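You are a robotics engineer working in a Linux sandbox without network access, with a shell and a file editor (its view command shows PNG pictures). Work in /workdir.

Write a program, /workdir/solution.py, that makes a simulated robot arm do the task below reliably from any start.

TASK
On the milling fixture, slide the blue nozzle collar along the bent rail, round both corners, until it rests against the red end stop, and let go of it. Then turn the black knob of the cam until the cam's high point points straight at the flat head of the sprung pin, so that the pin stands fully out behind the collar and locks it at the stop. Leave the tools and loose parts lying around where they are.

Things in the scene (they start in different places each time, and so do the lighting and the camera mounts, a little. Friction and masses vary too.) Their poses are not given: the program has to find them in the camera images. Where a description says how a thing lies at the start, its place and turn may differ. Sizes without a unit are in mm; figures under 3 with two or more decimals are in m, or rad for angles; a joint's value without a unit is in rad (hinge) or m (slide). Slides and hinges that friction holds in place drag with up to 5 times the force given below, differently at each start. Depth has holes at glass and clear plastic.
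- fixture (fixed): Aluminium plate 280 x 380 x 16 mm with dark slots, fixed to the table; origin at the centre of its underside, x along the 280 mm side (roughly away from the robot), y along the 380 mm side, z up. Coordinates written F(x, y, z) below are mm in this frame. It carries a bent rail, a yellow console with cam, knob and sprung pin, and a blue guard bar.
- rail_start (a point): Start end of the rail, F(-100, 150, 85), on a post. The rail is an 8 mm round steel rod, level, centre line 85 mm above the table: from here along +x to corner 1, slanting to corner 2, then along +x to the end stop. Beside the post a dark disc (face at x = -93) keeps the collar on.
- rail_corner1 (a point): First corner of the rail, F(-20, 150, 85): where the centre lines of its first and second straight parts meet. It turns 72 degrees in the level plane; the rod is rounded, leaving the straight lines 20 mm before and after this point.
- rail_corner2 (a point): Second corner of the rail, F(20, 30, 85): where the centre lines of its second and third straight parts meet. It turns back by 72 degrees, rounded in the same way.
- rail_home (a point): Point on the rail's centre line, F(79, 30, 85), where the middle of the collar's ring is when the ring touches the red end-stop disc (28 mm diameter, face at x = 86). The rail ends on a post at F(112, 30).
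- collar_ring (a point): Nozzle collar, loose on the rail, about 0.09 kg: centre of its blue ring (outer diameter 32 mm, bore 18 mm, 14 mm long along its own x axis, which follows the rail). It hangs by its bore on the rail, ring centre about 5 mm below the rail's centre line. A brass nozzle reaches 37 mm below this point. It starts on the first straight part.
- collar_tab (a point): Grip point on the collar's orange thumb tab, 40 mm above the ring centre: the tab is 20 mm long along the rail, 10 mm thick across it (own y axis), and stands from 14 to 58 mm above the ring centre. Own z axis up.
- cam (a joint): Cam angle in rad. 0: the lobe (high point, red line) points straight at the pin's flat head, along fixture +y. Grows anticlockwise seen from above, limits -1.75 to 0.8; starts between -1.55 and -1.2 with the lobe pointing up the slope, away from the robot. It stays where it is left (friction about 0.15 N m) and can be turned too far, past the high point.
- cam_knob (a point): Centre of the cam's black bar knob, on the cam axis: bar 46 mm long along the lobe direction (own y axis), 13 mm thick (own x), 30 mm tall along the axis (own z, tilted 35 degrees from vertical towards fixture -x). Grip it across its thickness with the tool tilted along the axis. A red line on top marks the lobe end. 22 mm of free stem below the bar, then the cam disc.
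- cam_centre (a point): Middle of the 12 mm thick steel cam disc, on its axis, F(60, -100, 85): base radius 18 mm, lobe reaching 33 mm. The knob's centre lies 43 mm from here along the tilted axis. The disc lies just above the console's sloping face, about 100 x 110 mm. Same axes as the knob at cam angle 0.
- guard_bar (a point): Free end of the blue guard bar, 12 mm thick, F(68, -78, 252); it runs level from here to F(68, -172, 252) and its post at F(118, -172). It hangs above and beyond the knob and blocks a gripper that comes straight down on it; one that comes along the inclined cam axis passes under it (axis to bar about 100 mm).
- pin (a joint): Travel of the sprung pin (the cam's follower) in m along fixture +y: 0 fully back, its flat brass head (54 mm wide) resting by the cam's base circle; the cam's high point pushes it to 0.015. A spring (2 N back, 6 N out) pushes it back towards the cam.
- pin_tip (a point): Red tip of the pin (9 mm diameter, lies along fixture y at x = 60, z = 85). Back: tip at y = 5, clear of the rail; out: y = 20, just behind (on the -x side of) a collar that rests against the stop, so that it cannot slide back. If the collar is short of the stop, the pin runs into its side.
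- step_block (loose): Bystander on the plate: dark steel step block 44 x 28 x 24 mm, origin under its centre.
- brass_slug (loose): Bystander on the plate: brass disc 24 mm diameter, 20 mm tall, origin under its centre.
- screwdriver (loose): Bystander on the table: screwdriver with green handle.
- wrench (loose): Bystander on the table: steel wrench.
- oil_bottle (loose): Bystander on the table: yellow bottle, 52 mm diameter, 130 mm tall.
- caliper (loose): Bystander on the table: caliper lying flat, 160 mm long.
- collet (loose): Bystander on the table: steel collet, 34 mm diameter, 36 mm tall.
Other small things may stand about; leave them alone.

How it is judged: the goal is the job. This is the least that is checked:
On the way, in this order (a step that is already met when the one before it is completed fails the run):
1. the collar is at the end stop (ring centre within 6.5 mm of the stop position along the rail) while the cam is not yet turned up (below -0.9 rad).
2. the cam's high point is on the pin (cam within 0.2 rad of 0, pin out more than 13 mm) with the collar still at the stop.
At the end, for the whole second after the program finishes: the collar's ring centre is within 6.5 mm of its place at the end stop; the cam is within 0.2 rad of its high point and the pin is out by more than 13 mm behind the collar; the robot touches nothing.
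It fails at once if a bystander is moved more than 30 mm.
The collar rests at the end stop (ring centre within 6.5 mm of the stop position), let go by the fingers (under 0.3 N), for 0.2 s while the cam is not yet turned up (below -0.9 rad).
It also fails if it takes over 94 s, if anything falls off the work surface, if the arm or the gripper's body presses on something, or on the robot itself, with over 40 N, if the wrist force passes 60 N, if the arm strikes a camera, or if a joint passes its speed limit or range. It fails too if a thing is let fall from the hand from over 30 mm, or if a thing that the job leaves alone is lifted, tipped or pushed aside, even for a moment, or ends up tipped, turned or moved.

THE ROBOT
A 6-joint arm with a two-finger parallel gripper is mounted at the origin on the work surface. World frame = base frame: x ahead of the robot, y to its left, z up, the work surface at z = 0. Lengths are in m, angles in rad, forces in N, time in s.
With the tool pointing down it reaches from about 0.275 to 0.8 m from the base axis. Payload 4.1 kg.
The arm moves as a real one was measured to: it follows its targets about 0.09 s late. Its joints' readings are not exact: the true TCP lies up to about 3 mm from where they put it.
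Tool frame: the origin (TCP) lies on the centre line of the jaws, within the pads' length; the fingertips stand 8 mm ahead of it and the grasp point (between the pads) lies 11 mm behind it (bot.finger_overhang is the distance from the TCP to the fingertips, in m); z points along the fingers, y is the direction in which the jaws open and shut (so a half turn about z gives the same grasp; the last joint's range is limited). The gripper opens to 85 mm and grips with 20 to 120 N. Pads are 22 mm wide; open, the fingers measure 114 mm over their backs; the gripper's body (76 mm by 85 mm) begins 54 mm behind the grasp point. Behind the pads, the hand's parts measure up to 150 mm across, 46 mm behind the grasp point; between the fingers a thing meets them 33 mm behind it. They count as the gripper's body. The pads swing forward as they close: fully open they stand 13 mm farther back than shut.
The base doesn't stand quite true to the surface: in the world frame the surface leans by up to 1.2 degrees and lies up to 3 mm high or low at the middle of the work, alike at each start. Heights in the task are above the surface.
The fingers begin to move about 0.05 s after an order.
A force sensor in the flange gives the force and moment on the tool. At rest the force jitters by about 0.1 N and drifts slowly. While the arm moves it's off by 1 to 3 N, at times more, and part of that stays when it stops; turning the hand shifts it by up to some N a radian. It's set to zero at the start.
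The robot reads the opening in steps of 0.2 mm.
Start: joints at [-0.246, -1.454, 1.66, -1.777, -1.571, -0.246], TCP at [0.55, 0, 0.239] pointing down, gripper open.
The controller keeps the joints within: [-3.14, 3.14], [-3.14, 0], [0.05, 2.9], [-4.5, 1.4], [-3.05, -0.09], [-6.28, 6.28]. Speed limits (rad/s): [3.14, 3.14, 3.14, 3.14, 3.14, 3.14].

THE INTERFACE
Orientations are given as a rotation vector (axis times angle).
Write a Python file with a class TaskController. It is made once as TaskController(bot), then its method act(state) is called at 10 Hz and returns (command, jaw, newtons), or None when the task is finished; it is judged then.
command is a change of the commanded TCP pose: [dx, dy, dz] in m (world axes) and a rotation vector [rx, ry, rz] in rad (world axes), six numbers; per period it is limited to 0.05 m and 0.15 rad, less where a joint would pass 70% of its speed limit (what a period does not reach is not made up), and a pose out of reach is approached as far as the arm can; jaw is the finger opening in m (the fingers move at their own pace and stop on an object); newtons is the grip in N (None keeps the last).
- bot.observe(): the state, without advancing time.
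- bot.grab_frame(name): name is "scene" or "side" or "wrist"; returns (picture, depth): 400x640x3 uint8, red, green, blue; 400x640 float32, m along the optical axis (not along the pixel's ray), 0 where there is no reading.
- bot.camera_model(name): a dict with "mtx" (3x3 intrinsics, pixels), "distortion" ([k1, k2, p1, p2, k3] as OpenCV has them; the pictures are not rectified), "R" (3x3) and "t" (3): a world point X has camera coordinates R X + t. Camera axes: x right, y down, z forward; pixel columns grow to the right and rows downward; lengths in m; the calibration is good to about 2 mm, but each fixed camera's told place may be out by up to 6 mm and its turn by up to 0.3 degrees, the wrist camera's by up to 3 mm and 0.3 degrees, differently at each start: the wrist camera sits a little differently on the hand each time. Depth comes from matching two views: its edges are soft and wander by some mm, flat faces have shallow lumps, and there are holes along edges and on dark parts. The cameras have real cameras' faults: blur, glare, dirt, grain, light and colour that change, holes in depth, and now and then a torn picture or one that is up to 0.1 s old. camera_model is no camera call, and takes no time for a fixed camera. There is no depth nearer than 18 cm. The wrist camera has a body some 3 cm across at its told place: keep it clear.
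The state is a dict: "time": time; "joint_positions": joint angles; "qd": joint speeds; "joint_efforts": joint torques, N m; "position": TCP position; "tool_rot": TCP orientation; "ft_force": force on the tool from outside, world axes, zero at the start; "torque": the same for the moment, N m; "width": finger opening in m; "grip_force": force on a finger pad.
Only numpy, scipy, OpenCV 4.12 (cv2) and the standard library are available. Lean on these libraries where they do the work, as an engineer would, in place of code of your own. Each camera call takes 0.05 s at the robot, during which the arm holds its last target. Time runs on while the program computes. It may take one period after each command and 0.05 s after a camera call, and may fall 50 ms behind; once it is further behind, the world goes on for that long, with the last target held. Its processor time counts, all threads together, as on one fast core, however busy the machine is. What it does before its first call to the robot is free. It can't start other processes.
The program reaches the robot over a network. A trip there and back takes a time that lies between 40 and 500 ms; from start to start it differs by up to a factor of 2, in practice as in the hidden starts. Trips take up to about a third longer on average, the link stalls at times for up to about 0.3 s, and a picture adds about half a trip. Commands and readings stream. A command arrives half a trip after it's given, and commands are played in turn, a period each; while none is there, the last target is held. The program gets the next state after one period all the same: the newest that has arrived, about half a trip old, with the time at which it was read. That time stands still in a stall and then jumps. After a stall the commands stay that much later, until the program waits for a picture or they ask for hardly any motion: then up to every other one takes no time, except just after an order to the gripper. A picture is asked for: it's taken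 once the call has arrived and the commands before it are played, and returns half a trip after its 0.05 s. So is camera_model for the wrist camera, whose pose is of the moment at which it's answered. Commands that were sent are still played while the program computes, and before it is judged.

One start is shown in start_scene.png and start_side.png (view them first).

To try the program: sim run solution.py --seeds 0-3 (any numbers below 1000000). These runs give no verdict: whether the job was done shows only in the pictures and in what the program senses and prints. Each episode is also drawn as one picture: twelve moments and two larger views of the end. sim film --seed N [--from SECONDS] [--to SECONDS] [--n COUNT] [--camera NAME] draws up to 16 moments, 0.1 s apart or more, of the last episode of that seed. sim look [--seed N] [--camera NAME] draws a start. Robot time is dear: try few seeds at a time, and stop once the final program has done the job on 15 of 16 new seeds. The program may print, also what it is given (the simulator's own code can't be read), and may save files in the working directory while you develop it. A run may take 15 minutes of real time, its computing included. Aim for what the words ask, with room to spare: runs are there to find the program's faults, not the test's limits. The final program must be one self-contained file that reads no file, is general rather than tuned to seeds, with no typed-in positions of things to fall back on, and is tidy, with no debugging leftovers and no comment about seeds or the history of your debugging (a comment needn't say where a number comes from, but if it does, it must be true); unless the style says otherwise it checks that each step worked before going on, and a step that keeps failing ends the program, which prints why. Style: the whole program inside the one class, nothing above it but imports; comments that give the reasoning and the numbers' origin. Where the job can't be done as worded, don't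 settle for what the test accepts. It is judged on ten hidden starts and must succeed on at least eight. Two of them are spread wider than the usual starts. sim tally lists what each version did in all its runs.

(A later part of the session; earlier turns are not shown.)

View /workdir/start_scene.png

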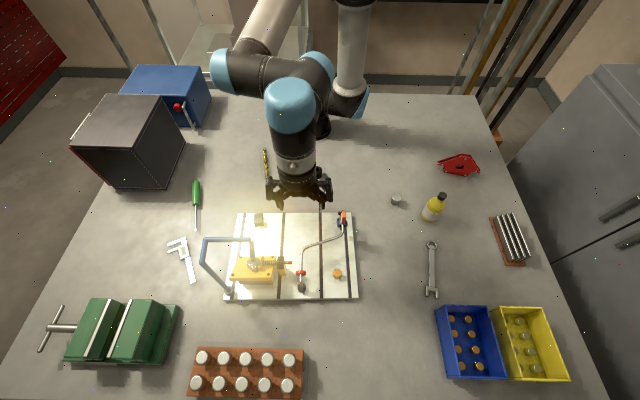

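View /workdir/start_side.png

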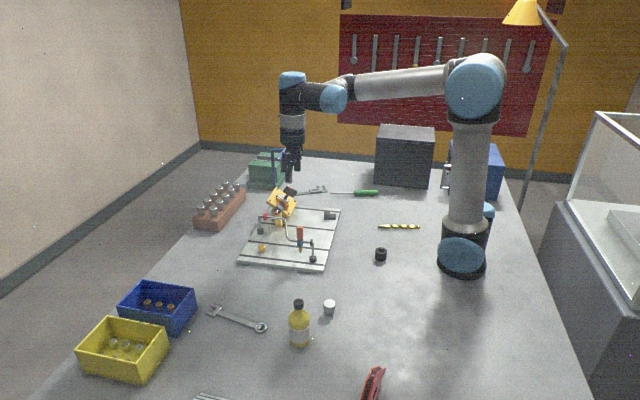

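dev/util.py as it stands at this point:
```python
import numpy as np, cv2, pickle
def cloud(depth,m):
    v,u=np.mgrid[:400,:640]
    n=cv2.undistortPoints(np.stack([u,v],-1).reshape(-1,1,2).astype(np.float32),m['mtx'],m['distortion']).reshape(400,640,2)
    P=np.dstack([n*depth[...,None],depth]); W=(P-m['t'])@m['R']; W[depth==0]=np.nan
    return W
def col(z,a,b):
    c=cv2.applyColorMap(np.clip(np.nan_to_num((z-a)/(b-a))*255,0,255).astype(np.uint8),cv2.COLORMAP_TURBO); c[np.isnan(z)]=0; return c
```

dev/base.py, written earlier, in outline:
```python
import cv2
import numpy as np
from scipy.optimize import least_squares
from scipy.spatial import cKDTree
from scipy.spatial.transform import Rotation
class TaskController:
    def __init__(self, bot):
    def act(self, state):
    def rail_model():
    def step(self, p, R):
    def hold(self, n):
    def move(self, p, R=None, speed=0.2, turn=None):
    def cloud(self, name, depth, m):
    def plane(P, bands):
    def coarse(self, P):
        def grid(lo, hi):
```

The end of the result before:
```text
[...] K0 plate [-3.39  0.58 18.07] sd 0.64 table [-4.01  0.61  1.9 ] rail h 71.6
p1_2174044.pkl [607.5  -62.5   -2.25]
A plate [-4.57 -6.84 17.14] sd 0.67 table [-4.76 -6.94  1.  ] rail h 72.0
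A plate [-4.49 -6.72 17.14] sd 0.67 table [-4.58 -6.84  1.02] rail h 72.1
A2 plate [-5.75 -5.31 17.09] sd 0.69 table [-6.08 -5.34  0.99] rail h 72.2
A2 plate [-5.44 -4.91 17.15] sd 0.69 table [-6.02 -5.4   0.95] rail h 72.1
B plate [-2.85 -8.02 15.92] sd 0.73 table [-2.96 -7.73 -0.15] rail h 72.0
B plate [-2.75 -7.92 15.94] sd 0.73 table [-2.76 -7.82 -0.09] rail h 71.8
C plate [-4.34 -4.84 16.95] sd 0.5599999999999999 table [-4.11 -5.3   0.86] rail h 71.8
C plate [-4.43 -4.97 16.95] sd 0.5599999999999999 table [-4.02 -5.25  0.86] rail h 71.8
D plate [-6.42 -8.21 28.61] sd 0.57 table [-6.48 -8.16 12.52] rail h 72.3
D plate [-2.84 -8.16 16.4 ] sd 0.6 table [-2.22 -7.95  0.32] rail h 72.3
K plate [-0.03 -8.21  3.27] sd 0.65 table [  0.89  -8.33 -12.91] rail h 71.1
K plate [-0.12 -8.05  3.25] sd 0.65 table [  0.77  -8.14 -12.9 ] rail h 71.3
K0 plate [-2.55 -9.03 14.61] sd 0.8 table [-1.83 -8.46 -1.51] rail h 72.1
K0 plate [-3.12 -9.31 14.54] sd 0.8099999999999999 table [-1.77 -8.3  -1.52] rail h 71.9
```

```bash
cd /workdir/dev; cat > t3.py <<'E'
from util import *
d=pickle.load(open('p1_2174044.pkl','rb'))
fr,m,st=d['D']; a,b=fr[0][1],fr[1][1]; k=(a>0)&(b>0)
df=np.where(k,a-b,np.nan)
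for lo in np.arange(.18,.42,.03):
    q=k&(b>lo)&(b<lo+.03)
    if q.any(): print(round(lo,2),np.median(df[q]))
cv2.imwrite('o.png',np.vstack([np.hstack([fr[0][0],fr[1][0]])[...,::-1],np.hstack([col(df,-.02,.02),cv2.absdiff(fr[0][0],fr[1][0])*3])]))
E
python3 t3.py
```

View /workdir/dev/o.png

```text
0.18 0.0002251491
0.21 0.015569836
0.24 -0.008107439
0.27 -0.010637999
0.3 -0.011696786
0.33 -0.012353718
0.36 -0.013288125
0.39 -0.01344955
```

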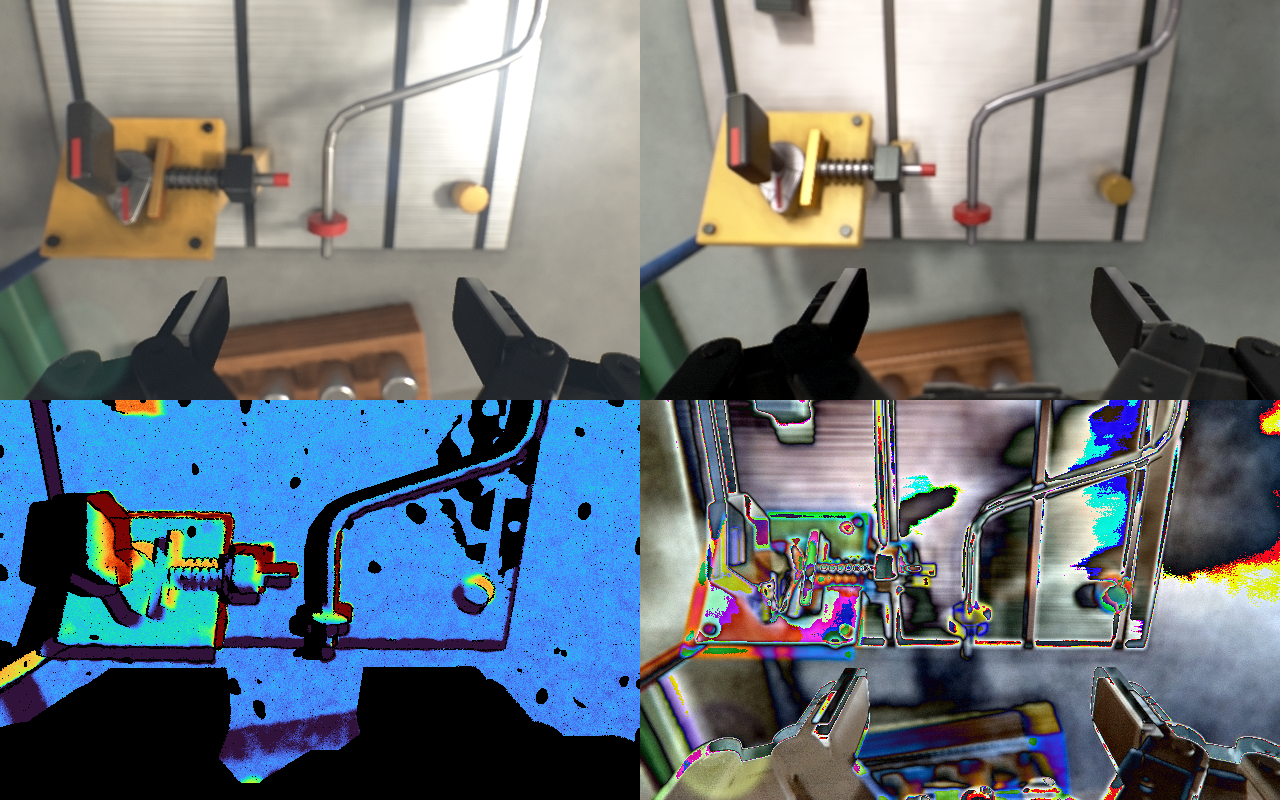

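```bash
cd /workdir/dev; rm p1_2174044.pkl; cat > t4.py <<'E'
from base import *; import pickle,glob,time
np.set_printoptions(precision=2,suppress=True,linewidth=200)
T=TaskController(None); tree=cKDTree(T.rail[:,:2]); nrm=np.c_[-np.sin(T.heading),np.cos(T.heading)]
for f in sorted(glob.glob('p1_*.pkl')):
    d=pickle.load(open(f,'rb')); o,F=d['coarse']; F=Rotation.from_rotvec(F); print(f,o*1e3); ims=[]
    for k in ['A','A2','B','C','D']:
        fr,m,st=d[k]
        for im,dp in fr:
            W=T.cloud('wrist',dp,m).reshape(-1,3); ok=np.isfinite(W[:,0]); W=W[ok]; P=F.inv().apply(W-o)
            eye=F.inv().apply(-m['t']@m['R']-o)
            on=(abs(P[:,0])<.13)&(abs(P[:,1])<.18)&(P[:,2]<.05)
            c=T.plane(P[on][::3],(.02,.008,.003,.002))
            h=P[:,2]-P[:,:2]@c[:2]-c[2]+.016
            tab=P[(h>.132)&(h<.145)&(abs(P[:,1]-.15)<.03)&(P[:,0]<0)&(P[:,0]>-.12)]
            tx=np.median(tab[:,0]) if len(tab)>20 else -.07
            r=(abs(h-.087)<.006)&(P[:,0]>-.085)&(P[:,0]<.07)&(P[:,1]>.015)&(P[:,1]<.17)&~((abs(P[:,0]-tx)<.02)&(P[:,1]>.12))
            Q=P[r]+(P[r]-eye)*((h[r]-.085)/(eye[2]-P[r,2]))[:,None]
            x=np.zeros(3)
            def loc(x,Q): return (Q[:,:2]-x[:2])@Rotation.from_euler('z',x[2]).as_matrix()[:2,:2]
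            for g in(.015,.010,.007,.007,.007):
                ds,i=tree.query(loc(x,Q)); s=ds<g
                res=lambda x:((loc(x,Q[s])-T.rail[i[s],:2])*nrm[i[s]]).sum(1)
                x=least_squares(res,x).x
            w=lambda p:(Rotation.from_euler('z',x[2]).apply(p)+[x[0],x[1],0]-p)[:2]*1e3
            L=loc(x,tab) if len(tab) else np.zeros((1,2))
            print(k,x*1e3,s.sum(),'rms %.2f'%(res(x).std()*1e3),'at c1',w([-.06,.15,0]),'c2',w([.05,.03,0]),'knob',w([.035,-.1,0]),'tab',len(tab),np.median(L,0)*1e3,np.percentile(L[:,0],[3,97])*1e3)
        pic=np.zeros((500,640,3),np.uint8); L=loc(x,P); z=h>.06
        u=((L[z]-[-.12,-.13])*2000).astype(int); q=(u[:,0]>=0)&(u[:,0]<500)&(u[:,1]>=0)&(u[:,1]<640)
        pic[u[q,0],u[q,1]]=im.reshape(-1,3)[ok][z][q][:,::-1]
        u=((T.rail[:,:2]-[-.12,-.13])*2000).astype(int); pic[u[:,0],u[:,1]]=(0,255,0)
        if k in'ABD':ims.append(pic)
cv2.imwrite('o.png',np.hstack(ims))
E
python3 t4.py
```

View /workdir/dev/o.png

```text
p1_2173995.pkl [537.5   -2.5    6.97]
A [-3.18  1.44 20.99] 1364 rms 1.88 at c1 [-6.32  0.14] c2 [-3.82  2.48] knob [-1.09  2.19] tab 0 [0. 0.] [0. 0.]
A [-3.08  1.36 21.12] 1389 rms 1.87 at c1 [-6.24  0.06] c2 [-3.73  2.41] knob [-0.98  2.12] tab 0 [0. 0.] [0. 0.]
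A2 [-6.48 -0.33 23.37] 1055 rms 1.86 at c1 [-9.96 -1.77] c2 [-7.19  0.83] knob [-4.15  0.52] tab 0 [0. 0.] [0. 0.]
A2 [-7.34  0.12 15.53] 1095 rms 1.79 at c1 [-9.66 -0.83] c2 [-7.81  0.89] knob [-5.79  0.67] tab 0 [0. 0.] [0. 0.]
B [-8.98  3.13 17.95] 1501 rms 1.88 at c1 [-11.66   2.02] c2 [-9.53  4.02] knob [-7.19  3.77] tab 326 [-79.36 147.56] [-87.83 -70.97]
B [-8.83  3.09 18.75] 1594 rms 1.92 at c1 [-11.63   1.94] c2 [-9.4   4.02] knob [-6.96  3.76] tab 339 [-79.48 147.66] [-87.71 -71.03]
C [-6.56  3.85 29.03] 1342 rms 2.08 at c1 [-10.89   2.04] c2 [-7.45  5.28] knob [-3.67  4.9 ] tab 525 [-80.99 149.81] [-88.44 -71.93]
C [-7.18  3.62 23.59] 1421 rms 2.05 at c1 [-10.7    2.17] c2 [-7.9   4.79] knob [-4.83  4.48] tab 562 [-80.39 149.87] [-88.91 -71.15]
D [-7.97  2.68 18.85] 3457 rms 2.04 at c1 [-10.79   1.52] c2 [-8.55  3.61] knob [-6.1   3.35] tab 0 [0. 0.] [0. 0.]
D [-8.18  2.85 18.22] 3468 rms 2.03 at c1 [-10.9    1.73] c2 [-8.73  3.76] knob [-6.36  3.51] tab 0 [0. 0.] [0. 0.]
p1_2174014.pkl [527.5   2.5  -2. ]
A [-3.3  -0.03 44.53] 1521 rms 1.97 at c1 [-9.91 -2.85] c2 [-4.68  2.17] knob [1.12 1.63] tab 0 [0. 0.] [0. 0.]
A [-3.33 -0.06 44.64] 1514 rms 1.93 at c1 [-9.96 -2.89] c2 [-4.71  2.14] knob [1.1 1.6] tab 1 [-68.66 152.22] [-68.66 -68.66]
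A2 [-3.3  -0.47 44.79] 1081 rms 1.97 at c1 [-9.96 -3.31] c2 [-4.7   1.74] knob [1.14 1.2 ] tab 0 [0. 0.] [0. 0.]
A2 [-3.04 -0.14 46.89] 1165 rms 1.86 at c1 [-10.    -3.12] c2 [-4.5   2.17] knob [1.61 1.61] tab 0 [0. 0.] [0. 0.]
B [-4.11 -0.9  43.99] 1428 rms 1.86 at c1 [-10.65  -3.69] c2 [-5.48  1.27] knob [0.25 0.73] tab 368 [-79.01 148.14] [-86.69 -69.92]
B [-3.99 -0.59 42.25] 1617 rms 1.87 at c1 [-10.27  -3.26] c2 [-5.3  1.5] knob [0.2  0.98] tab 355 [-78.93 147.86] [-87.52 -70.24]
C [-2.2  -0.31 44.55] 1444 rms 2.08 at c1 [-8.82 -3.13] c2 [-3.58  1.89] knob [2.22 1.35] tab 517 [-77.53 150.01] [-86.64 -69.85]
C [-2.3  -0.41 44.44] 1408 rms 2.02 at c1 [-8.91 -3.22] c2 [-3.68  1.79] knob [2.11 1.25] tab 624 [-80.02 149.61] [-88.55 -70.37]
D [-3.63 -0.98 42.27] 3621 rms 2.05 at c1 [-9.91 -3.65] c2 [-4.94  1.11] knob [0.57 0.59] tab 0 [0. 0.] [0. 0.]
D [-3.41 -1.01 45.29] 3469 rms 2.10 at c1 [-10.14  -3.88] c2 [-4.82  1.22] knob [1.08 0.67] tab 0 [0. 0.] [0. 0.]
```

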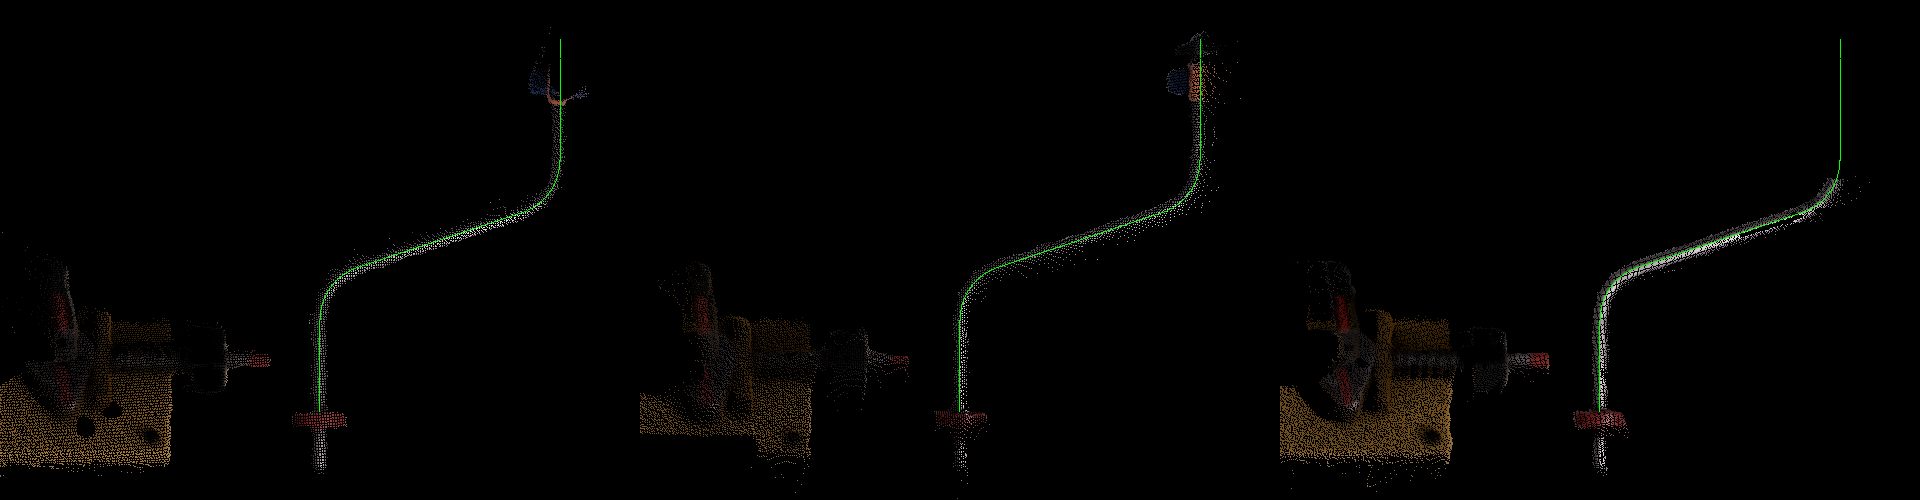

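```bash
cd /workdir/dev; cat > t5.py <<'E'
from base import *; import pickle,glob,time
np.set_printoptions(precision=2,suppress=True,linewidth=200)
T=TaskController(None)
fit={'p1_2173995.pkl':([-6.02,2.25,9.56-16],[-2.9,1.2],19.7,[2.9,-.8]),'p1_2174014.pkl':([-3.68,-.4,19.5-16],[-7.4,1.9],43.8,[.4,.35])}
rows=[]
for f in sorted(glob.glob('p1_*.pkl')):
    d=pickle.load(open(f,'rb')); o,F=d['coarse']; F=Rotation.from_rotvec(F); t,c,a,sh=fit[f]
    o=o+F.apply(np.array(t)/1e3); F=F*T.lean(np.array(c)/1e3)*Rotation.from_euler('z',a/1e3)
    K=F*Rotation.from_euler('y',-np.radians(35)); ko=o+F.apply([.06,-.1,.085]); ims=[]
    for k in ['K','K0']:
        fr,m,st=d[k]; Rt=Rotation.from_rotvec(st['tool_rot'])
        for im,dp in fr:
            W=T.cloud('wrist',dp,m)-Rt.apply([sh[0]/1e3,-sh[1]/1e3,0]); P=(W-ko)@K.as_matrix()
            top=(P[...,2]>.048)&(P[...,2]<.068)&(np.hypot(P[...,0],P[...,1])<.035)
            z=np.median(P[top,2]); top&=abs(P[...,2]-z)<.003
            Q=P[top][:,:2]; w,v=np.linalg.eigh(np.cov(Q.T)); u=v[:,1]*np.sign(v[0,1])
            r=cv2.minAreaRect((Q*1e3).astype(np.float32))
            con=(abs(P[...,0])<.045)&(abs(P[...,1])<.04)&(P[...,2]<-.004)&(P[...,2]>-.02)
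            print(k,'z',round(z*1e3,1),len(Q),Q.mean(0)*1e3,'ang %.3f'%np.arctan2(-u[0],u[1]),np.sqrt(12*w)*1e3,np.round(r[0],1),np.round(r[1],1),'console',np.median(P[con,2])*1e3)
            eye=(-m['t']@m['R']-Rt.apply([sh[0]/1e3,-sh[1]/1e3,0])-ko)@K.as_matrix(); ray=T.rays['wrist']@m['R']@K.as_matrix()
            G=eye+ray*((z-eye[2])/ray[...,2])[...,None]
            I=im.astype(float); red=(I[...,0]>1.6*I[...,1]+8)&(I[...,2]>.6*I[...,1])&(np.hypot(G[...,0],G[...,1])<.03)&(cv2.dilate(top.astype(np.uint8),np.ones((3,3)))>0)
            Q=G[red][:,:2]; w,v=np.linalg.eigh(np.cov(Q.T)); u=v[:,1]*np.sign(v[0,1]); print('   red',len(Q),Q.mean(0)*1e3,'ang %.3f'%np.arctan2(-u[0],u[1]),np.sqrt(12*w)*1e3)
        v=im[...,::-1].copy(); v2=v.copy(); v2[top]//=2; v2[top,1]+=100; v2[red]=(0,0,255)
        ims+=[cv2.resize(x[130:330,250:450],None,fx=2.4,fy=2.4,interpolation=cv2.INTER_CUBIC) for x in(v,v2)]
    rows.append(np.hstack(ims))
cv2.imwrite('o.png',np.vstack(rows))
E
python3 t5.py
```

View /workdir/dev/o.png

```text
K z 56.3 1314 [-1.79  0.23] ang -1.267 [11.6 42.3] [0.5 0.9] [45.2 12.5] console -10.396261603658806
   red 259 [10.29  4.07] ang -1.253 [ 5.16 20.44]
K z 56.2 1288 [-1.15  0.48] ang -1.287 [11.56 42.27] [-0.2  0.9] [45.1 12.7] console -10.39130358042116
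   red 289 [10.63  4.14] ang -1.271 [ 5.2  20.61]
K0 z 56.1 1348 [-0.29 -0.28] ang -1.267 [11.44 43.52] [-0.5  0.6] [44.4 12.9] console -10.367578990175888
   red 250 [10.06  4.36] ang -1.280 [ 4.56 20.66]
K0 z 56.0 1344 [-0.35 -0.3 ] ang -1.264 [11.53 43.59] [-0.3  0.5] [44.3 13.6] console -10.376686001533107
   red 253 [10.05  4.42] ang -1.276 [ 4.61 20.68]
K z 57.1 1190 [-0.92  0.61] ang -1.450 [10.76 43.85] [-0.5  0.9] [45.4 12.1] console -9.785901702180754
   red 272 [11.27  2.8 ] ang -1.435 [ 4.77 21.54]
K z 57.0 1343 [-2.19  0.75] ang -1.443 [11.28 44.42] [-0.7  0.9] [45.3 12.1] console -9.723449688982098
   red 265 [11.42  2.81] ang -1.441 [ 4.79 21.02]
K0 z 57.0 1182 [-0.97 -0.24] ang -1.432 [11.23 43.86] [-0.6 -0.1] [44.4 13.6] console -9.751096071931313
   red 339 [9.69 2.68] ang -1.441 [ 5.8  20.52]
K0 z 56.9 1196 [-0.19 -0.73] ang -1.433 [11.03 43.6 ] [-0.9  0.2] [45.1 13.1] console -9.772918185241629
   red 344 [9.72 2.75] ang -1.443 [ 5.89 20.55]
```

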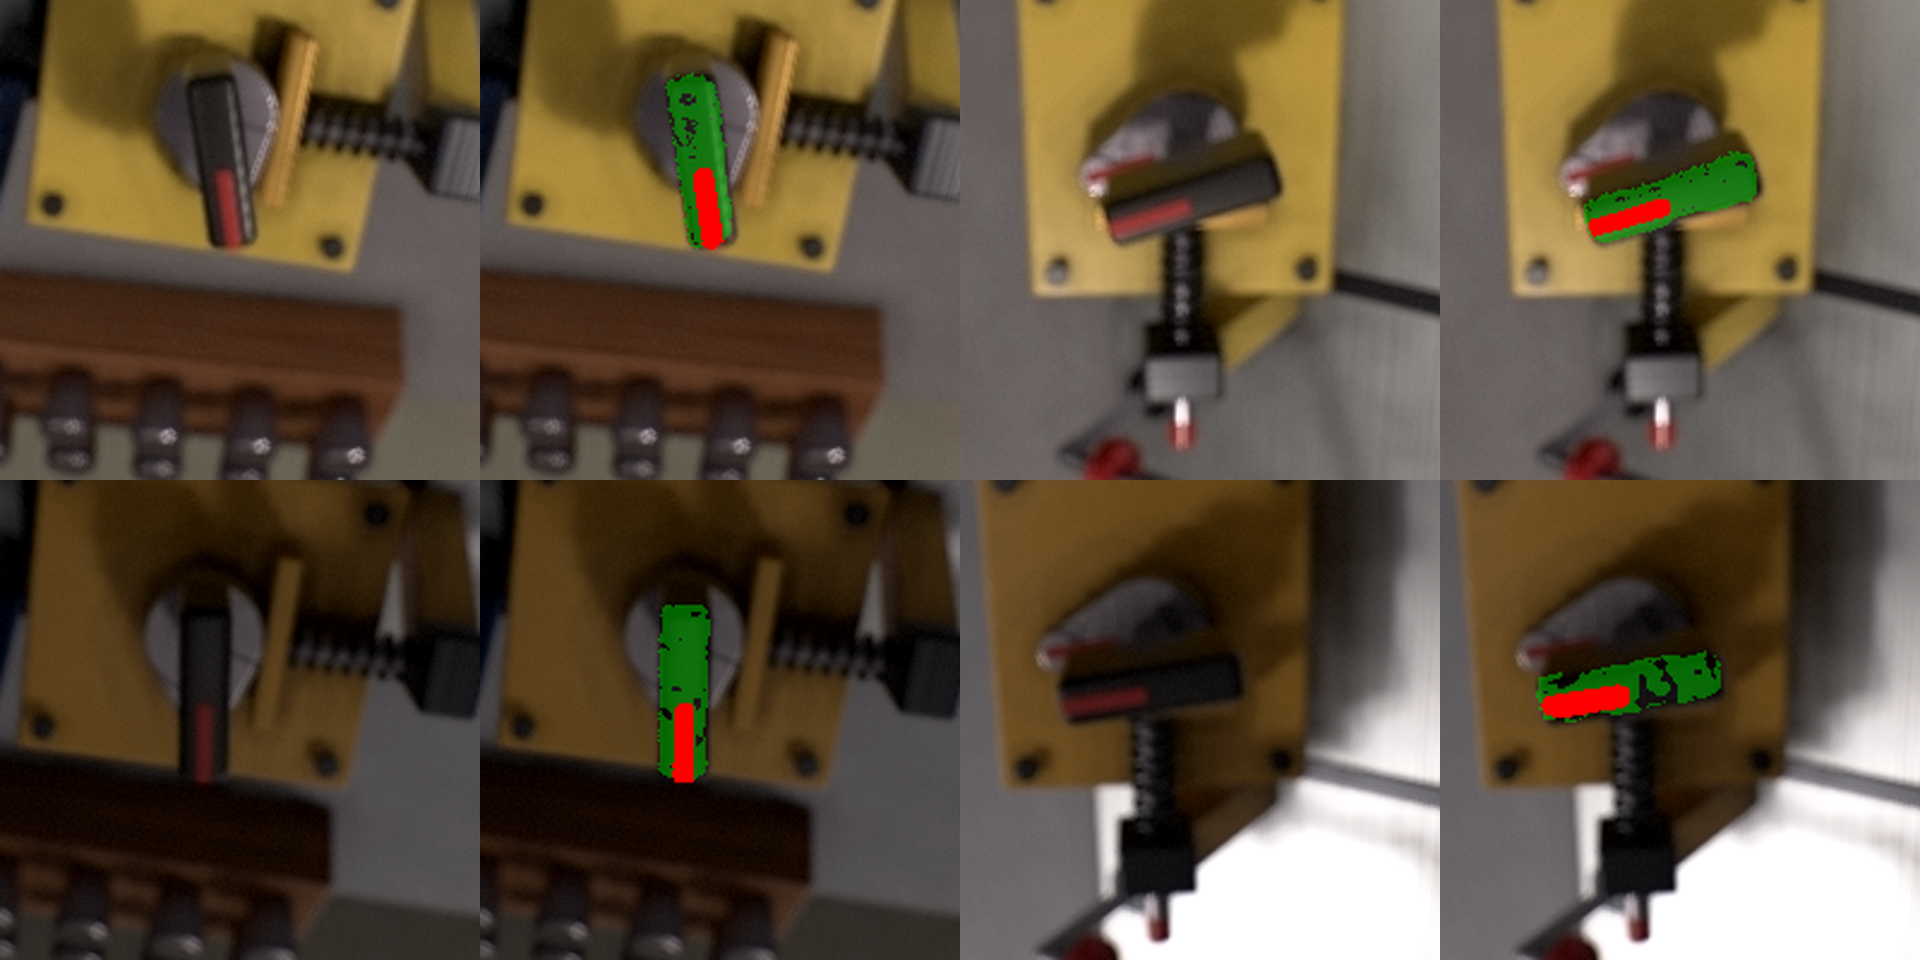

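```bash
cd /workdir; cat > solution.py <<'E'
import cv2
import numpy as np
from scipy.optimize import least_squares
from scipy.spatial import cKDTree
from scipy.spatial.transform import Rotation


class TaskController:
    """Slides the collar to the end stop, then locks it there with the cam.

    The job is one generator that yields a command per period. Units are m, rad and N.
    F is the fixture frame; the fixture's dimensions are those of the task description.
    """

    PLATE_TOP = 0.016
    RAIL_Z = 0.085
    RAIL_STEP = 0.0005          # spacing of the samples of the rail's centre line
    HOME_X = 0.079              # ring centre against the stop
    PLAY = 0.005                # (18 mm bore - 8 mm rod) / 2, also how low the ring hangs
    TAB_TOP = 0.138             # hanging ring at 80 mm + 58 mm of tab
    # TCP above the ring centre. The fingertips, 8 mm lower, clear the ring's top by 7 mm.
    TAB_HOLD = 0.031
    CAM = np.array([0.060, -0.100, 0.085])
    CAM_TILT = Rotation.from_euler("y", -35, degrees=True)     # its z is the cam axis
    KNOB_TOP = 0.058            # along the cam axis: centre at 43 mm + half of 30 mm
    KNOB_HOLD = 0.034           # TCP on the axis: the grasp point is 2 mm above the knob's centre
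    KNOB_VIEW = 0.140           # TCP on the axis: the knob is beyond the 18 cm depth limit
    SURVEY_Z = 0.300            # fingertips 34 mm above the guard bar
    HOVER_Z = 0.210             # TCP height that puts the tab beyond the depth limit
    TRIES = 3

    def __init__(self, bot):
        cv2.setNumThreads(1)
        self.bot = bot
        self.rail, self.heading = self.rail_model()
        self.rail_tree = cKDTree(self.rail[:, :2])
        self.rays = {}                      # per camera, the undistorted ray of each pixel
        self.jaw, self.grip = 0.085, 20.0
        self.state = self.script = None
        self.p = self.R = None              # commanded TCP pose
        self.origin = self.F = None         # fixture pose
        self.mount_error = np.zeros(3)      # of the wrist camera, tool axes
        self.sensor_bias = np.zeros(3)      # of the force sensor, tool axes
        self.force_zero = np.zeros(3)

    def act(self, state):
        self.state = state
        if self.script is None:
            self.p = np.array(state["position"])
            self.R = Rotation.from_rotvec(state["tool_rot"])
            self.script = self.job()
        return next(self.script, None)

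    # ------------------------------------------------------------------ the job

    def job(self):
        try:
            yield from self.locate_fixture()
            yield from self.bring_collar_home()
            yield from self.turn_cam_up()
            yield from self.check_lock()
            print("Done: the collar is at the stop and the pin is out behind it.")
        except RuntimeError as why:
            print(f"Giving up: {why}.")

    def locate_fixture(self):
        """Find F roughly with the scene camera, then finely with the wrist camera.

        The wrist camera looks twice, half a turn apart. Its mounting error changes sign
        between the views, so their mean is the fixture and half their difference is the
        error. The same half turn shows the force sensor's bias. The camera then stays on the
        robot's side of the hand, away from the guard bar.
        """
        self.origin, self.F = self.measure(self.search_table, "the fixture")
        yield from self.move(np.r_[self.p[:2], self.origin[2] + self.SURVEY_Z])
        yield from self.move(self.world([-0.03, 0.06, self.SURVEY_Z]), self.upright(np.pi))
        yield from self.settle()
        first, force = self.measure(self.fit_fixture, "the rail"), self.force()
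        # Turning clockwise leaves the last joint the most range for the rest of the job.
        yield from self.move(self.world([0.0, 0.06, self.SURVEY_Z]),
                             turn=self.F.apply([0, 0, -np.pi]))
        yield from self.settle()
        second = self.measure(self.fit_fixture, "the rail")
        self.sensor_bias = self.R.inv().apply(self.force() - force) / 2
        self.origin = (first[0] + second[0]) / 2
        self.F = Rotation.concatenate([first[1], second[1]]).mean()
        middle = self.rail.mean(axis=0)
        error = second[0] + second[1].apply(middle) - self.world(middle)
        if np.linalg.norm(error) > 0.008:   # 3 mm and 0.3 degrees explain about 5 mm
            raise RuntimeError("the two views of the rail disagree")
        self.mount_error = self.R.inv().apply(error)

    def bring_collar_home(self):
        i = int(0.035 / self.RAIL_STEP)     # first look over the middle of the first straight
        for attempt in range(self.TRIES + 1):
            i = yield from self.look_at_collar(i)
            if self.is_home(i):
                return
            if attempt == self.TRIES:
                raise RuntimeError("the collar does not get to the end stop")
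            if (yield from self.grip_tab(i)):
                i = yield from self.slide(i)
            yield from self.release(0.035)
            yield from self.move(self.p + self.F.apply([0, 0, 0.04]), speed=0.1)

    def look_at_collar(self, i):
        """Hover over rail sample i and return the sample at which the collar hangs."""
        self.jaw = 0.035
        yield from self.move(self.world(np.r_[self.rail[i, :2], self.HOVER_Z]), self.upright(0))
        yield from self.settle()
        return self.measure(self.find_tab, "the collar")

    def is_home(self, i):
        return abs(self.rail[i, 0] - self.HOME_X) < 0.003

    def grip_tab(self, i):
        hanging = self.rail[i] + [0, 0, self.TAB_HOLD - self.PLAY]
        yield from self.move(self.world(hanging + [0, 0, 0.055]), self.upright(self.heading[i]))
        yield from self.tare()
        if not (yield from self.move(self.world(hanging), speed=0.05, limit=12)):
            return False
        return (yield from self.close_on(0.010))

    def slide(self, i):
        """Carry the ring along the rail, centred on the rod; return the sample reached."""
        yield from self.move(self.p + self.F.apply([0, 0, self.PLAY]), speed=0.02)
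        yield from self.tare()
        offset = np.array([0, 0, self.TAB_HOLD])
        pressed = 0
        while i < len(self.rail) - 1:
            force = self.F.inv().apply(self.force())
            ahead = np.array([np.cos(self.heading[i]), np.sin(self.heading[i]), 0])
            drag = -force @ ahead
            across = force + drag * ahead
            rub = np.linalg.norm(across)
            to_go = self.HOME_X - self.rail[i, 0]
            if to_go < 0.006 and drag > 4:
                break
            pressed = pressed + 1 if drag > 15 else 0
            if pressed > 10:
                print("The collar is stuck on the rail.")
                break
            # A rubbing ring is moved off the rod at a fixed slow rate: with the play in the
            # bore, this is stable whatever the link's delay. Below 4 N is sensor error.
            if rub > 4:
                offset += 0.0003 * across / rub
            if drag < 15 and rub < 15:
                i += 1 if to_go < 0.005 else 2 if to_go < 0.012 or rub > 4 else 4
                i = min(i, len(self.rail) - 1)
            yield self.step(self.world(self.rail[i] + offset), self.upright(self.heading[i]))
        yield from self.hold(4)
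        for _ in range(12):
            if self.F.inv().apply(self.force())[0] > -3:
                break
            yield self.step(self.p - self.F.apply([0.0002, 0, 0]), self.R)
            yield from self.hold(1)
        yield from self.move(self.p - self.F.apply([0, 0, self.PLAY - 0.001]), speed=0.02)
        return i

    def turn_cam_up(self):
        # This waypoint keeps the hand on the robot's side of the guard bar while it tilts.
        yield from self.move(self.world([-0.03, 0.02, self.HOVER_Z + 0.01]))
        angle = -1.4                        # middle of the cam's starting range
        for attempt in range(self.TRIES + 1):
            yield from self.move(self.on_axis(self.KNOB_VIEW), self.along_axis(angle))
            yield from self.settle()
            angle = self.measure(self.find_knob, "the knob")
            print("knob", angle)
            if abs(angle) < 0.08:
                return
            if attempt == self.TRIES:
                raise RuntimeError(f"the cam stays {angle:.2f} rad from its high point")
            if (yield from self.grip_knob(angle)):
                angle = yield from self.twist(angle)
            yield from self.release(0.040)
            yield from self.move(self.on_axis(0.085), speed=0.1)

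    def grip_knob(self, angle):
        self.jaw = 0.040
        yield from self.move(self.on_axis(0.085), self.along_axis(angle))
        yield from self.tare()
        if not (yield from self.move(self.on_axis(self.KNOB_HOLD), speed=0.05, limit=12)):
            return False
        return (yield from self.close_on(0.013))

    def twist(self, angle):
        """Turn the gripped knob to its high point; return the angle reached."""
        for k in range(14):
            if k == 7:
                self.grip = 80.0
            yield self.step(self.p + self.give(), self.R)
        while angle < 0:
            if np.linalg.norm(self.force()) < 20:
                angle = min(angle + 0.04, 0.0)
            yield self.step(self.p + self.give(), self.along_axis(angle))
        for k in range(6):
            yield self.step(self.p + self.give(), self.R)
        return angle

    def give(self):
        force = self.force()
        size = np.linalg.norm(force)
        return force / max(size, 1e-6) * np.clip((size - 3) * 5e-6, 0, 0.0002)

    def check_lock(self):
        yield from self.move(self.world([-0.03, 0.02, self.HOVER_Z + 0.01]), self.upright(0))
        home = self.rail_tree.query([self.HOME_X, 0.030])[1]
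        if not self.is_home((yield from self.look_at_collar(home))):
            raise RuntimeError("the collar has left the end stop")
        tip = self.measure(self.find_pin_tip, "the pin's tip")
        print("tip", tip)
        if tip < 0.017:
            raise RuntimeError("the pin is not fully out")

    # ------------------------------------------------------------------ geometry

    def rail_model(self):
        """Samples of the rail's centre line in F, start post to stop face, and headings."""
        bend = np.arctan2(0.120, 0.040)
        arc = bend * 0.020 / np.tan(bend / 2)       # the rounding begins 20 mm before a corner
        ends = np.cumsum([0, 0.060, arc, np.hypot(0.120, 0.040) - 0.040, arc, 0.046])
        s = np.arange(self.RAIL_STEP / 2, ends[-1], self.RAIL_STEP)
        heading = np.interp(s, ends, [0, 0, -bend, -bend, 0, 0])
        steps = self.RAIL_STEP * np.c_[np.cos(heading), np.sin(heading), np.zeros(len(s))]
        return [-0.100, 0.150, self.RAIL_Z] + np.cumsum(steps, axis=0) - steps / 2, heading

    def world(self, point):
        return self.origin + self.F.apply(point)

    def on_axis(self, height):
        return self.world(self.CAM + self.CAM_TILT.apply([0, 0, height]))

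    def upright(self, heading):
        """Tool down, jaws across a heading in F, camera (on the tool's +x) trailing."""
        return self.F * Rotation.from_euler("xz", [np.pi, heading + np.pi])

    def along_axis(self, angle):
        """Tool along the cam axis, jaws across the knob, camera opposite the lobe."""
        return self.F * self.CAM_TILT * Rotation.from_euler("xz", [np.pi, angle - np.pi / 2])

    # ------------------------------------------------------------------ motion and touch

    def step(self, p, R):
        command = np.r_[p - self.p, (R * self.R.inv()).as_rotvec()]
        self.p, self.R = p, R
        return command, self.jaw, self.grip

    def hold(self, periods):
        for _ in range(periods):
            yield self.step(self.p, self.R)

    def move(self, p, R=None, turn=None, speed=0.25, limit=None):
        """Eased straight move to p, turning to R or by the rotation vector turn.

        With a force limit, meeting it sends the hand back to where it set out: False.
        """
        p0, R0 = self.p, self.R
        if turn is None:
            turn = np.zeros(3) if R is None else (R * R0.inv()).as_rotvec()
        # The easing peaks at 1.5 times its mean rate; 1.3 rad/s is inside the command limit.
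        seconds = 1.5 * max(np.linalg.norm(p - p0) / speed, np.linalg.norm(turn) / 1.3)
        for u in np.linspace(0, 1, int(seconds * 10) + 4)[1:]:
            if limit and np.linalg.norm(self.force()) > limit:
                print("The hand met something on its way in.")
                yield from self.move(p0, R0)
                return False
            u = u * u * (3 - 2 * u)
            yield self.step(p0 + u * (p - p0), Rotation.from_rotvec(u * turn) * R0)
        return True

    def settle(self):
        """Wait until the readings, which come late, show the arm at rest on its target."""
        for _ in range(25):
            yield from self.hold(1)
            turn = Rotation.from_rotvec(self.state["tool_rot"]) * self.R.inv()
            if np.linalg.norm(self.state["position"] - self.p) < 0.0004 and turn.magnitude() < 0.002:
                return
        raise RuntimeError("the arm does not reach its target")

    def force(self):
        """Contact force in world axes, without the sensor's bias that turns with the hand."""
        bias = Rotation.from_rotvec(self.state["tool_rot"]).apply(self.sensor_bias)
        return self.state["ft_force"] - bias - self.force_zero

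    def tare(self):
        yield from self.settle()
        yield from self.hold(1)
        self.force_zero = self.force_zero + self.force()

    def close_on(self, thickness):
        """Close with the lightest grip; True if the fingers stop on a part this thick."""
        self.jaw, self.grip = 0.0, 20.0
        steady = 0
        for _ in range(30):
            yield from self.hold(1)
            held = abs(self.state["width"] - thickness) < 0.003 and self.state["grip_force"] > 5
            steady = steady + 1 if held else 0
            if steady == 2:
                return True
        print(f"The fingers stopped at {self.state['width'] * 1000:.1f} mm: no proper grip.")
        return False

    def release(self, opening):
        self.jaw, self.grip = opening, 20.0
        for _ in range(30):
            yield from self.hold(1)
            if self.state["width"] > opening - 0.004:
                return
        raise RuntimeError("the fingers do not open")

    # ------------------------------------------------------------------ seeing

    def measure(self, reading, what):
        """Take readings until two agree, which weeds out torn and spoilt pictures."""
        seen = []
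        for _ in range(6):
            value = reading()
            if value is not None:
                seen.append(value)
                return value
        raise RuntimeError(f"cannot make out {what}")

    def view(self, name):
        """Picture, world points (NaN without depth), camera centre and world rays."""
        picture, depth = self.bot.grab_frame(name)
        model = self.bot.camera_model(name)
        if name not in self.rays:
            rows, columns = np.indices(depth.shape, dtype=np.float32)
            pixels = np.dstack([columns, rows]).reshape(-1, 1, 2)
            xy = cv2.undistortPoints(pixels, model["mtx"], model["distortion"])[:, 0]
            self.rays[name] = np.c_[xy, np.ones(len(xy))]
        eye = -model["t"] @ model["R"]
        if name == "wrist":
            eye = eye - self.R.apply(self.mount_error)
        return picture.reshape(-1, 3).astype(np.float32), np.where(depth > 0, depth, np.nan).reshape(-1, 1), eye, self.rays[name] @ model["R"]

    def wrist_view(self, origin, axes):
        colour, depth, eye, rays = self.view("wrist")
        eye, rays = axes.inv().apply(eye - origin), rays @ axes.as_matrix()
        return colour, eye + rays * depth, eye, rays

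    @staticmethod
    def fit_plane(points):
        """Coefficients of z = a x + b y + c for the plane that most of the points lie on."""
        basis = np.c_[points[:, :2], np.ones(len(points))]
        plane = np.array([0, 0, np.median(points[:, 2])])
        for band in (0.020, 0.010, 0.005, 0.004):
            near = abs(basis @ plane - points[:, 2]) < band
            plane = np.linalg.lstsq(basis[near], points[near, 2], rcond=None)[0]
        return plane

    def search_table(self):
        _, depth, eye, rays = self.view("scene")
        points = eye + rays * depth
        points = points[(abs(points[:, 0] - 0.6) < 0.4) & (abs(points[:, 1]) < 0.5)]
        table = self.fit_plane(points[abs(points[:, 2]) < 0.03][::5])
        height = points[:, 2] - points[:, :2] @ table[:2] - table[2]
        cell = 0.005

        def layer(low, high):
            x, y = points[(height > low) & (height < high), :2].T
            return np.histogram2d(x, y, (160, 200), [[0.2, 1.0], [-0.5, 0.5]])[0] > 0

        maps = np.dstack([1.0 * layer(0.009, 0.025) - layer(-0.02, 0.007),
                          layer(0.06, 0.11), layer(0.225, 0.275)]).astype(np.float32)
        grid = (np.indices((105, 105)).reshape(2, -1).T - 52) * cell
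        matches = []
        for yaw in np.radians(np.arange(-60, 61, 3)):
            x, y = (grid @ Rotation.from_euler("z", yaw).as_matrix()[:2, :2]).T
            outside = np.maximum(abs(x) - 0.140, abs(y) - 0.190)
            rim = -np.sign(outside) * (abs(outside) < 0.025)
            rod = np.isfinite(self.rail_tree.query(np.c_[x, y], distance_upper_bound=0.008)[0])
            bar = (abs(x - 0.068) < 0.010) & (abs(y + 0.125) < 0.047)
            template = np.c_[rim / abs(rim).sum(), 0.3 * rod / rod.sum(), 0.2 * bar / bar.sum()]
            scores = cv2.matchTemplate(maps, template.reshape(105, 105, 3).astype(np.float32), cv2.TM_CCORR)
            _, score, _, (j, i) = cv2.minMaxLoc(scores)
            matches.append((score, 0.2 + (i + 52.5) * cell, -0.5 + (j + 52.5) * cell, yaw))
        score, x, y, yaw = max(matches)
        print("coarse", score, x, y, yaw)
        if score < 0.5:
            return None
        lean = Rotation.from_rotvec([table[1], -table[0], 0])
        return np.array([x, y, table @ [x, y, 1]]), lean * Rotation.from_euler("z", yaw)

    def fit_fixture(self):
        _, points, eye, rays = self.wrist_view(self.origin, self.F)
        x, y, z = points.T
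        plate = points[(abs(x) < 0.13) & (abs(y) < 0.18) & (z < 0.05)]
        if len(plate) < 5000:
            return None
        plane = self.fit_plane(plate[::3])
        lean = Rotation.from_rotvec([plane[1], -plane[0], 0])
        base = np.array([0, 0, plane[2] - self.PLATE_TOP])
        points, eye = lean.inv().apply(points - base), lean.inv().apply(eye - base)
        x, y, z = points.T
        rod = points[(abs(z - self.RAIL_Z - 0.002) < 0.006) & (abs(x) < 0.1) & (y > 0) & (y < 0.18)]
        rod = (rod + (rod - eye) * (rod[:, 2:] - self.RAIL_Z) / (eye[2] - rod[:, 2:]))[:, :2]
        normals = np.c_[-np.sin(self.heading), np.cos(self.heading)]
        tab = points[(abs(z - 0.12) < 0.015) & (abs(y - 0.15) < 0.03) & (abs(x + 0.06) < 0.06)]
        if len(tab) > 20:
            rod = rod[np.linalg.norm(rod - np.median(tab[:, :2], axis=0), axis=1) > 0.022]

        def in_fixture(pose, xy):
            return (xy - pose[:2]) @ Rotation.from_euler("z", pose[2]).as_matrix()[:2, :2]

        pose = np.zeros(3)
        for gate in (0.020, 0.015, 0.010, 0.007, 0.007, 0.007):
            xy = in_fixture(pose, rod)
            distance, i = self.rail_tree.query(xy)
            on = (distance < gate) & (xy[:, 0] > -0.080) & (xy[:, 0] < 0.075)
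            if on.sum() < 500:
                return None
            fit = least_squares(lambda q: np.sum((in_fixture(q, rod[on]) - self.rail[i[on], :2]) * normals[i[on]], axis=1), pose)
            pose = fit.x
        print("fit", np.round(pose * 1e3, 2), on.sum(), np.round(fit.fun.std() * 1e3, 2), np.round(plane * 1e3, 2))
        if fit.fun.std() > 0.0028:
            return None
        return (self.world(base + lean.apply([pose[0], pose[1], 0])), self.F * lean * Rotation.from_euler("z", pose[2]))

    def find_tab(self):
        _, points, _, _ = self.wrist_view(self.origin, self.F)
        top = points[abs(points[:, 2] - self.TAB_TOP) < 0.007, :2]
        distance, i = self.rail_tree.query(top)
        i = i[distance < 0.015]
        if len(i) < 100:
            return None
        first, last = np.percentile(i, [3, 97])
        print("tab", len(i), self.rail[int(first)], self.rail[int(last)], np.median(top[distance < 0.015], axis=0))
        return int(round((first + last) / 2))

    def find_knob(self):
        _, points, _, _ = self.wrist_view(self.world(self.CAM), self.F * self.CAM_TILT)
        top = points[(abs(points[:, 2] - self.KNOB_TOP) < 0.010) & (np.hypot(*points[:, :2].T) < 0.032)]
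        if len(top) < 300:
            return None
        top = top[abs(top[:, 2] - np.median(top[:, 2])) < 0.003, :2]
        spread, axes = np.linalg.eigh(np.cov(top.T))
        x, y = axes[:, 1]
        print("knob top", len(top), top.mean(0), np.sqrt(12 * spread))
        return (np.arctan2(-x, y) + 2.05) % np.pi - 2.05

    def find_pin_tip(self):
        colour, _, eye, rays = self.wrist_view(self.origin, self.F)
        x, y, _ = (eye + rays * (self.RAIL_Z - eye[2]) / rays[:, 2:]).T
        r, g, b = colour.T
        red = (r > 1.5 * g + 8) & (b > 0.6 * g) & (abs(x - 0.060) < 0.006) & (abs(y - 0.010) < 0.018)
        return np.percentile(y[red], 95) if red.sum() > 20 else None
E
cat > dev/wrap.py <<'E'

import pickle as _pk, uuid as _u
_Base=TaskController
class _Bot:
    def __init__(s,b,log): s.b=b; s.log=log; s.finger_overhang=b.finger_overhang
    def grab_frame(s,n):
        r=s.b.grab_frame(n); s.log.append(('frame',n,r)); return r
    def camera_model(s,n):
        r=s.b.camera_model(n); s.log.append(('model',n,r)); return r
    def observe(s): return s.b.observe()
class TaskController(_Base):
    def __init__(s,bot):
        s.cam=[]; s.log=[]; super().__init__(_Bot(bot,s.cam))
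    def act(s,st):
        n=len(s.cam); p,R=s.p,s.R
        r=super().act(st)
        g=s.script; names=[]
        while g is not None: names.append(g.__name__); g=g.gi_yieldfrom
        if len(s.cam)>n: s.cam.append(('ctx',st['time'],dict(origin=s.origin,F=s.F,R=R,p=p,mount=s.mount_error)))
        s.log.append(dict(st=st,p=s.p,R=s.R,f=s.force(),ph='/'.join(names[1:]),jaw=s.jaw,grip=s.grip))
        if r is None:
            nm='/workdir/dev/logs/r_%s.pkl'%_u.uuid4().hex[:6]
            _pk.dump(dict(log=s.log,cam=s.cam,origin=s.origin,F=s.F),open(nm,'wb')); print(nm,'origin',s.origin.round(3),'yaw',s.F.as_rotvec().round(3),'mount',(s.mount_error*1e3).round(1),'bias',s.sensor_bias.round(1))
        return r
E
cat > dev/show.py <<'E'
import sys,pickle,numpy as np
from scipy.spatial.transform import Rotation
np.set_printoptions(precision=1,suppress=True,linewidth=200,floatmode='fixed')
d=pickle.load(open(sys.argv[1],'rb')); o,F=d['origin'],d['F']; keys=sys.argv[2:]
for l in d['log']:
    if not any(k in l['ph'] for k in keys): continue
    st=l['st']; R=Rotation.from_rotvec(st['tool_rot'])
    f=lambda v:' '.join('%6.1f'%x for x in v)
    print('%5.2f'%st['time'],'cmd',f(F.inv().apply(l['p']-o)*1e3),'|at',f(F.inv().apply(st['position']-o)*1e3),'|F',f(F.inv().apply(l['f'])),'|Ftool',f(R.inv().apply(l['f'])),'|Mz %.2f w %.1f g %.0f'%(R.inv().apply(st['torque'])[2],st['width']*1e3,st['grip_force']),'/'.join(l['ph'].split('/')[1:]))
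E
mkdir -p dev/logs; cat solution.py dev/wrap.py > dev/run.py; sim run dev/run.py --seeds 2-3
```

```text
seed 2: ran (56.8 s, 0.57 s of it while the program computed)
  peaks (forces smoothed over 0.04 s; joint_speed as a share of its limit): {'wrist_N': 39.31, 'joint_speed': 0.38}
  printed:
    coarse 1.0367705821990967 0.6075 -0.0625 -0.15707963267948966
    fit [ -0.09  -3.79 -16.11] 1462 1.83 [-4.38 -7.06 16.97]
    fit [  3.51  -1.65 -16.69] 1366 1.89 [-3.65 -4.26 17.11]
    tab 553 [-0.07075  0.15     0.085  ] [-0.05225  0.15     0.085  ] [-0.06212476  0.14946153]
    tab 560 [0.06694045 0.02999987 0.085     ] [0.08444045 0.02999987 0.085     ] [0.07398267 0.03095566]
    tab 571 [0.06544045 0.02999987 0.085     ] [0.08244045 0.02999987 0.085     ] [0.07289754 0.03667498]
    tab 624 [0.06494045 0.02999987 0.085     ] [0.08294045 0.02999987 0.085     ] [0.07310259 0.03773646]
    Giving up: the collar does not get to the end stop.
    /workdir/dev/logs/r_20628b.pkl origin [ 0.609 -0.065 -0.001] yaw [ 0.011  0.01  -0.173] mount [-1.8  1.  -0.2] bias [ 2.5  1.3 -0.3]
seed 3: ran (55.78 s, 1.01 s of it while the program computed)
  peaks (forces smoothed over 0.04 s; joint_speed as a share of its limit): {'wrist_N': 49.29, 'joint_speed': 0.38}
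  printed:
    coarse 0.8920117616653442 0.5275000000000001 0.0025000000000000577 0.0
    fit [-3.51  0.44 45.12] 1665 1.89 [-8.95  5.05 19.01]
    fit [-3.96 -1.11 44.74] 1557 1.93 [-5.79 -1.92 19.67]
    tab 521 [-0.08725  0.15     0.085  ] [-0.06975  0.15     0.085  ] [-0.07954789  0.15069742]
    tab 562 [0.06494045 0.02999987 0.085     ] [0.08394045 0.02999987 0.085     ] [0.07328882 0.0313672 ]
    tab 598 [0.06494045 0.02999987 0.085     ] [0.08194045 0.02999987 0.085     ] [0.072958   0.03795422]
    tab 616 [0.06444045 0.02999987 0.085     ] [0.08294045 0.02999987 0.085     ] [0.07301727 0.03856612]
    Giving up: the collar does not get to the end stop.
    /workdir/dev/logs/r_0fd1a5.pkl origin [0.524 0.002 0.001] yaw [0.011 0.01  0.045] mount [ 0.3 -0.5  0. ] bias [ 1.8 -1.6 -0.2]
seed 2 drawn, picture: /workdir/pics/film_8_2.png
seed 3 drawn, picture: /workdir/pics/film_8_3.png
2 run
```

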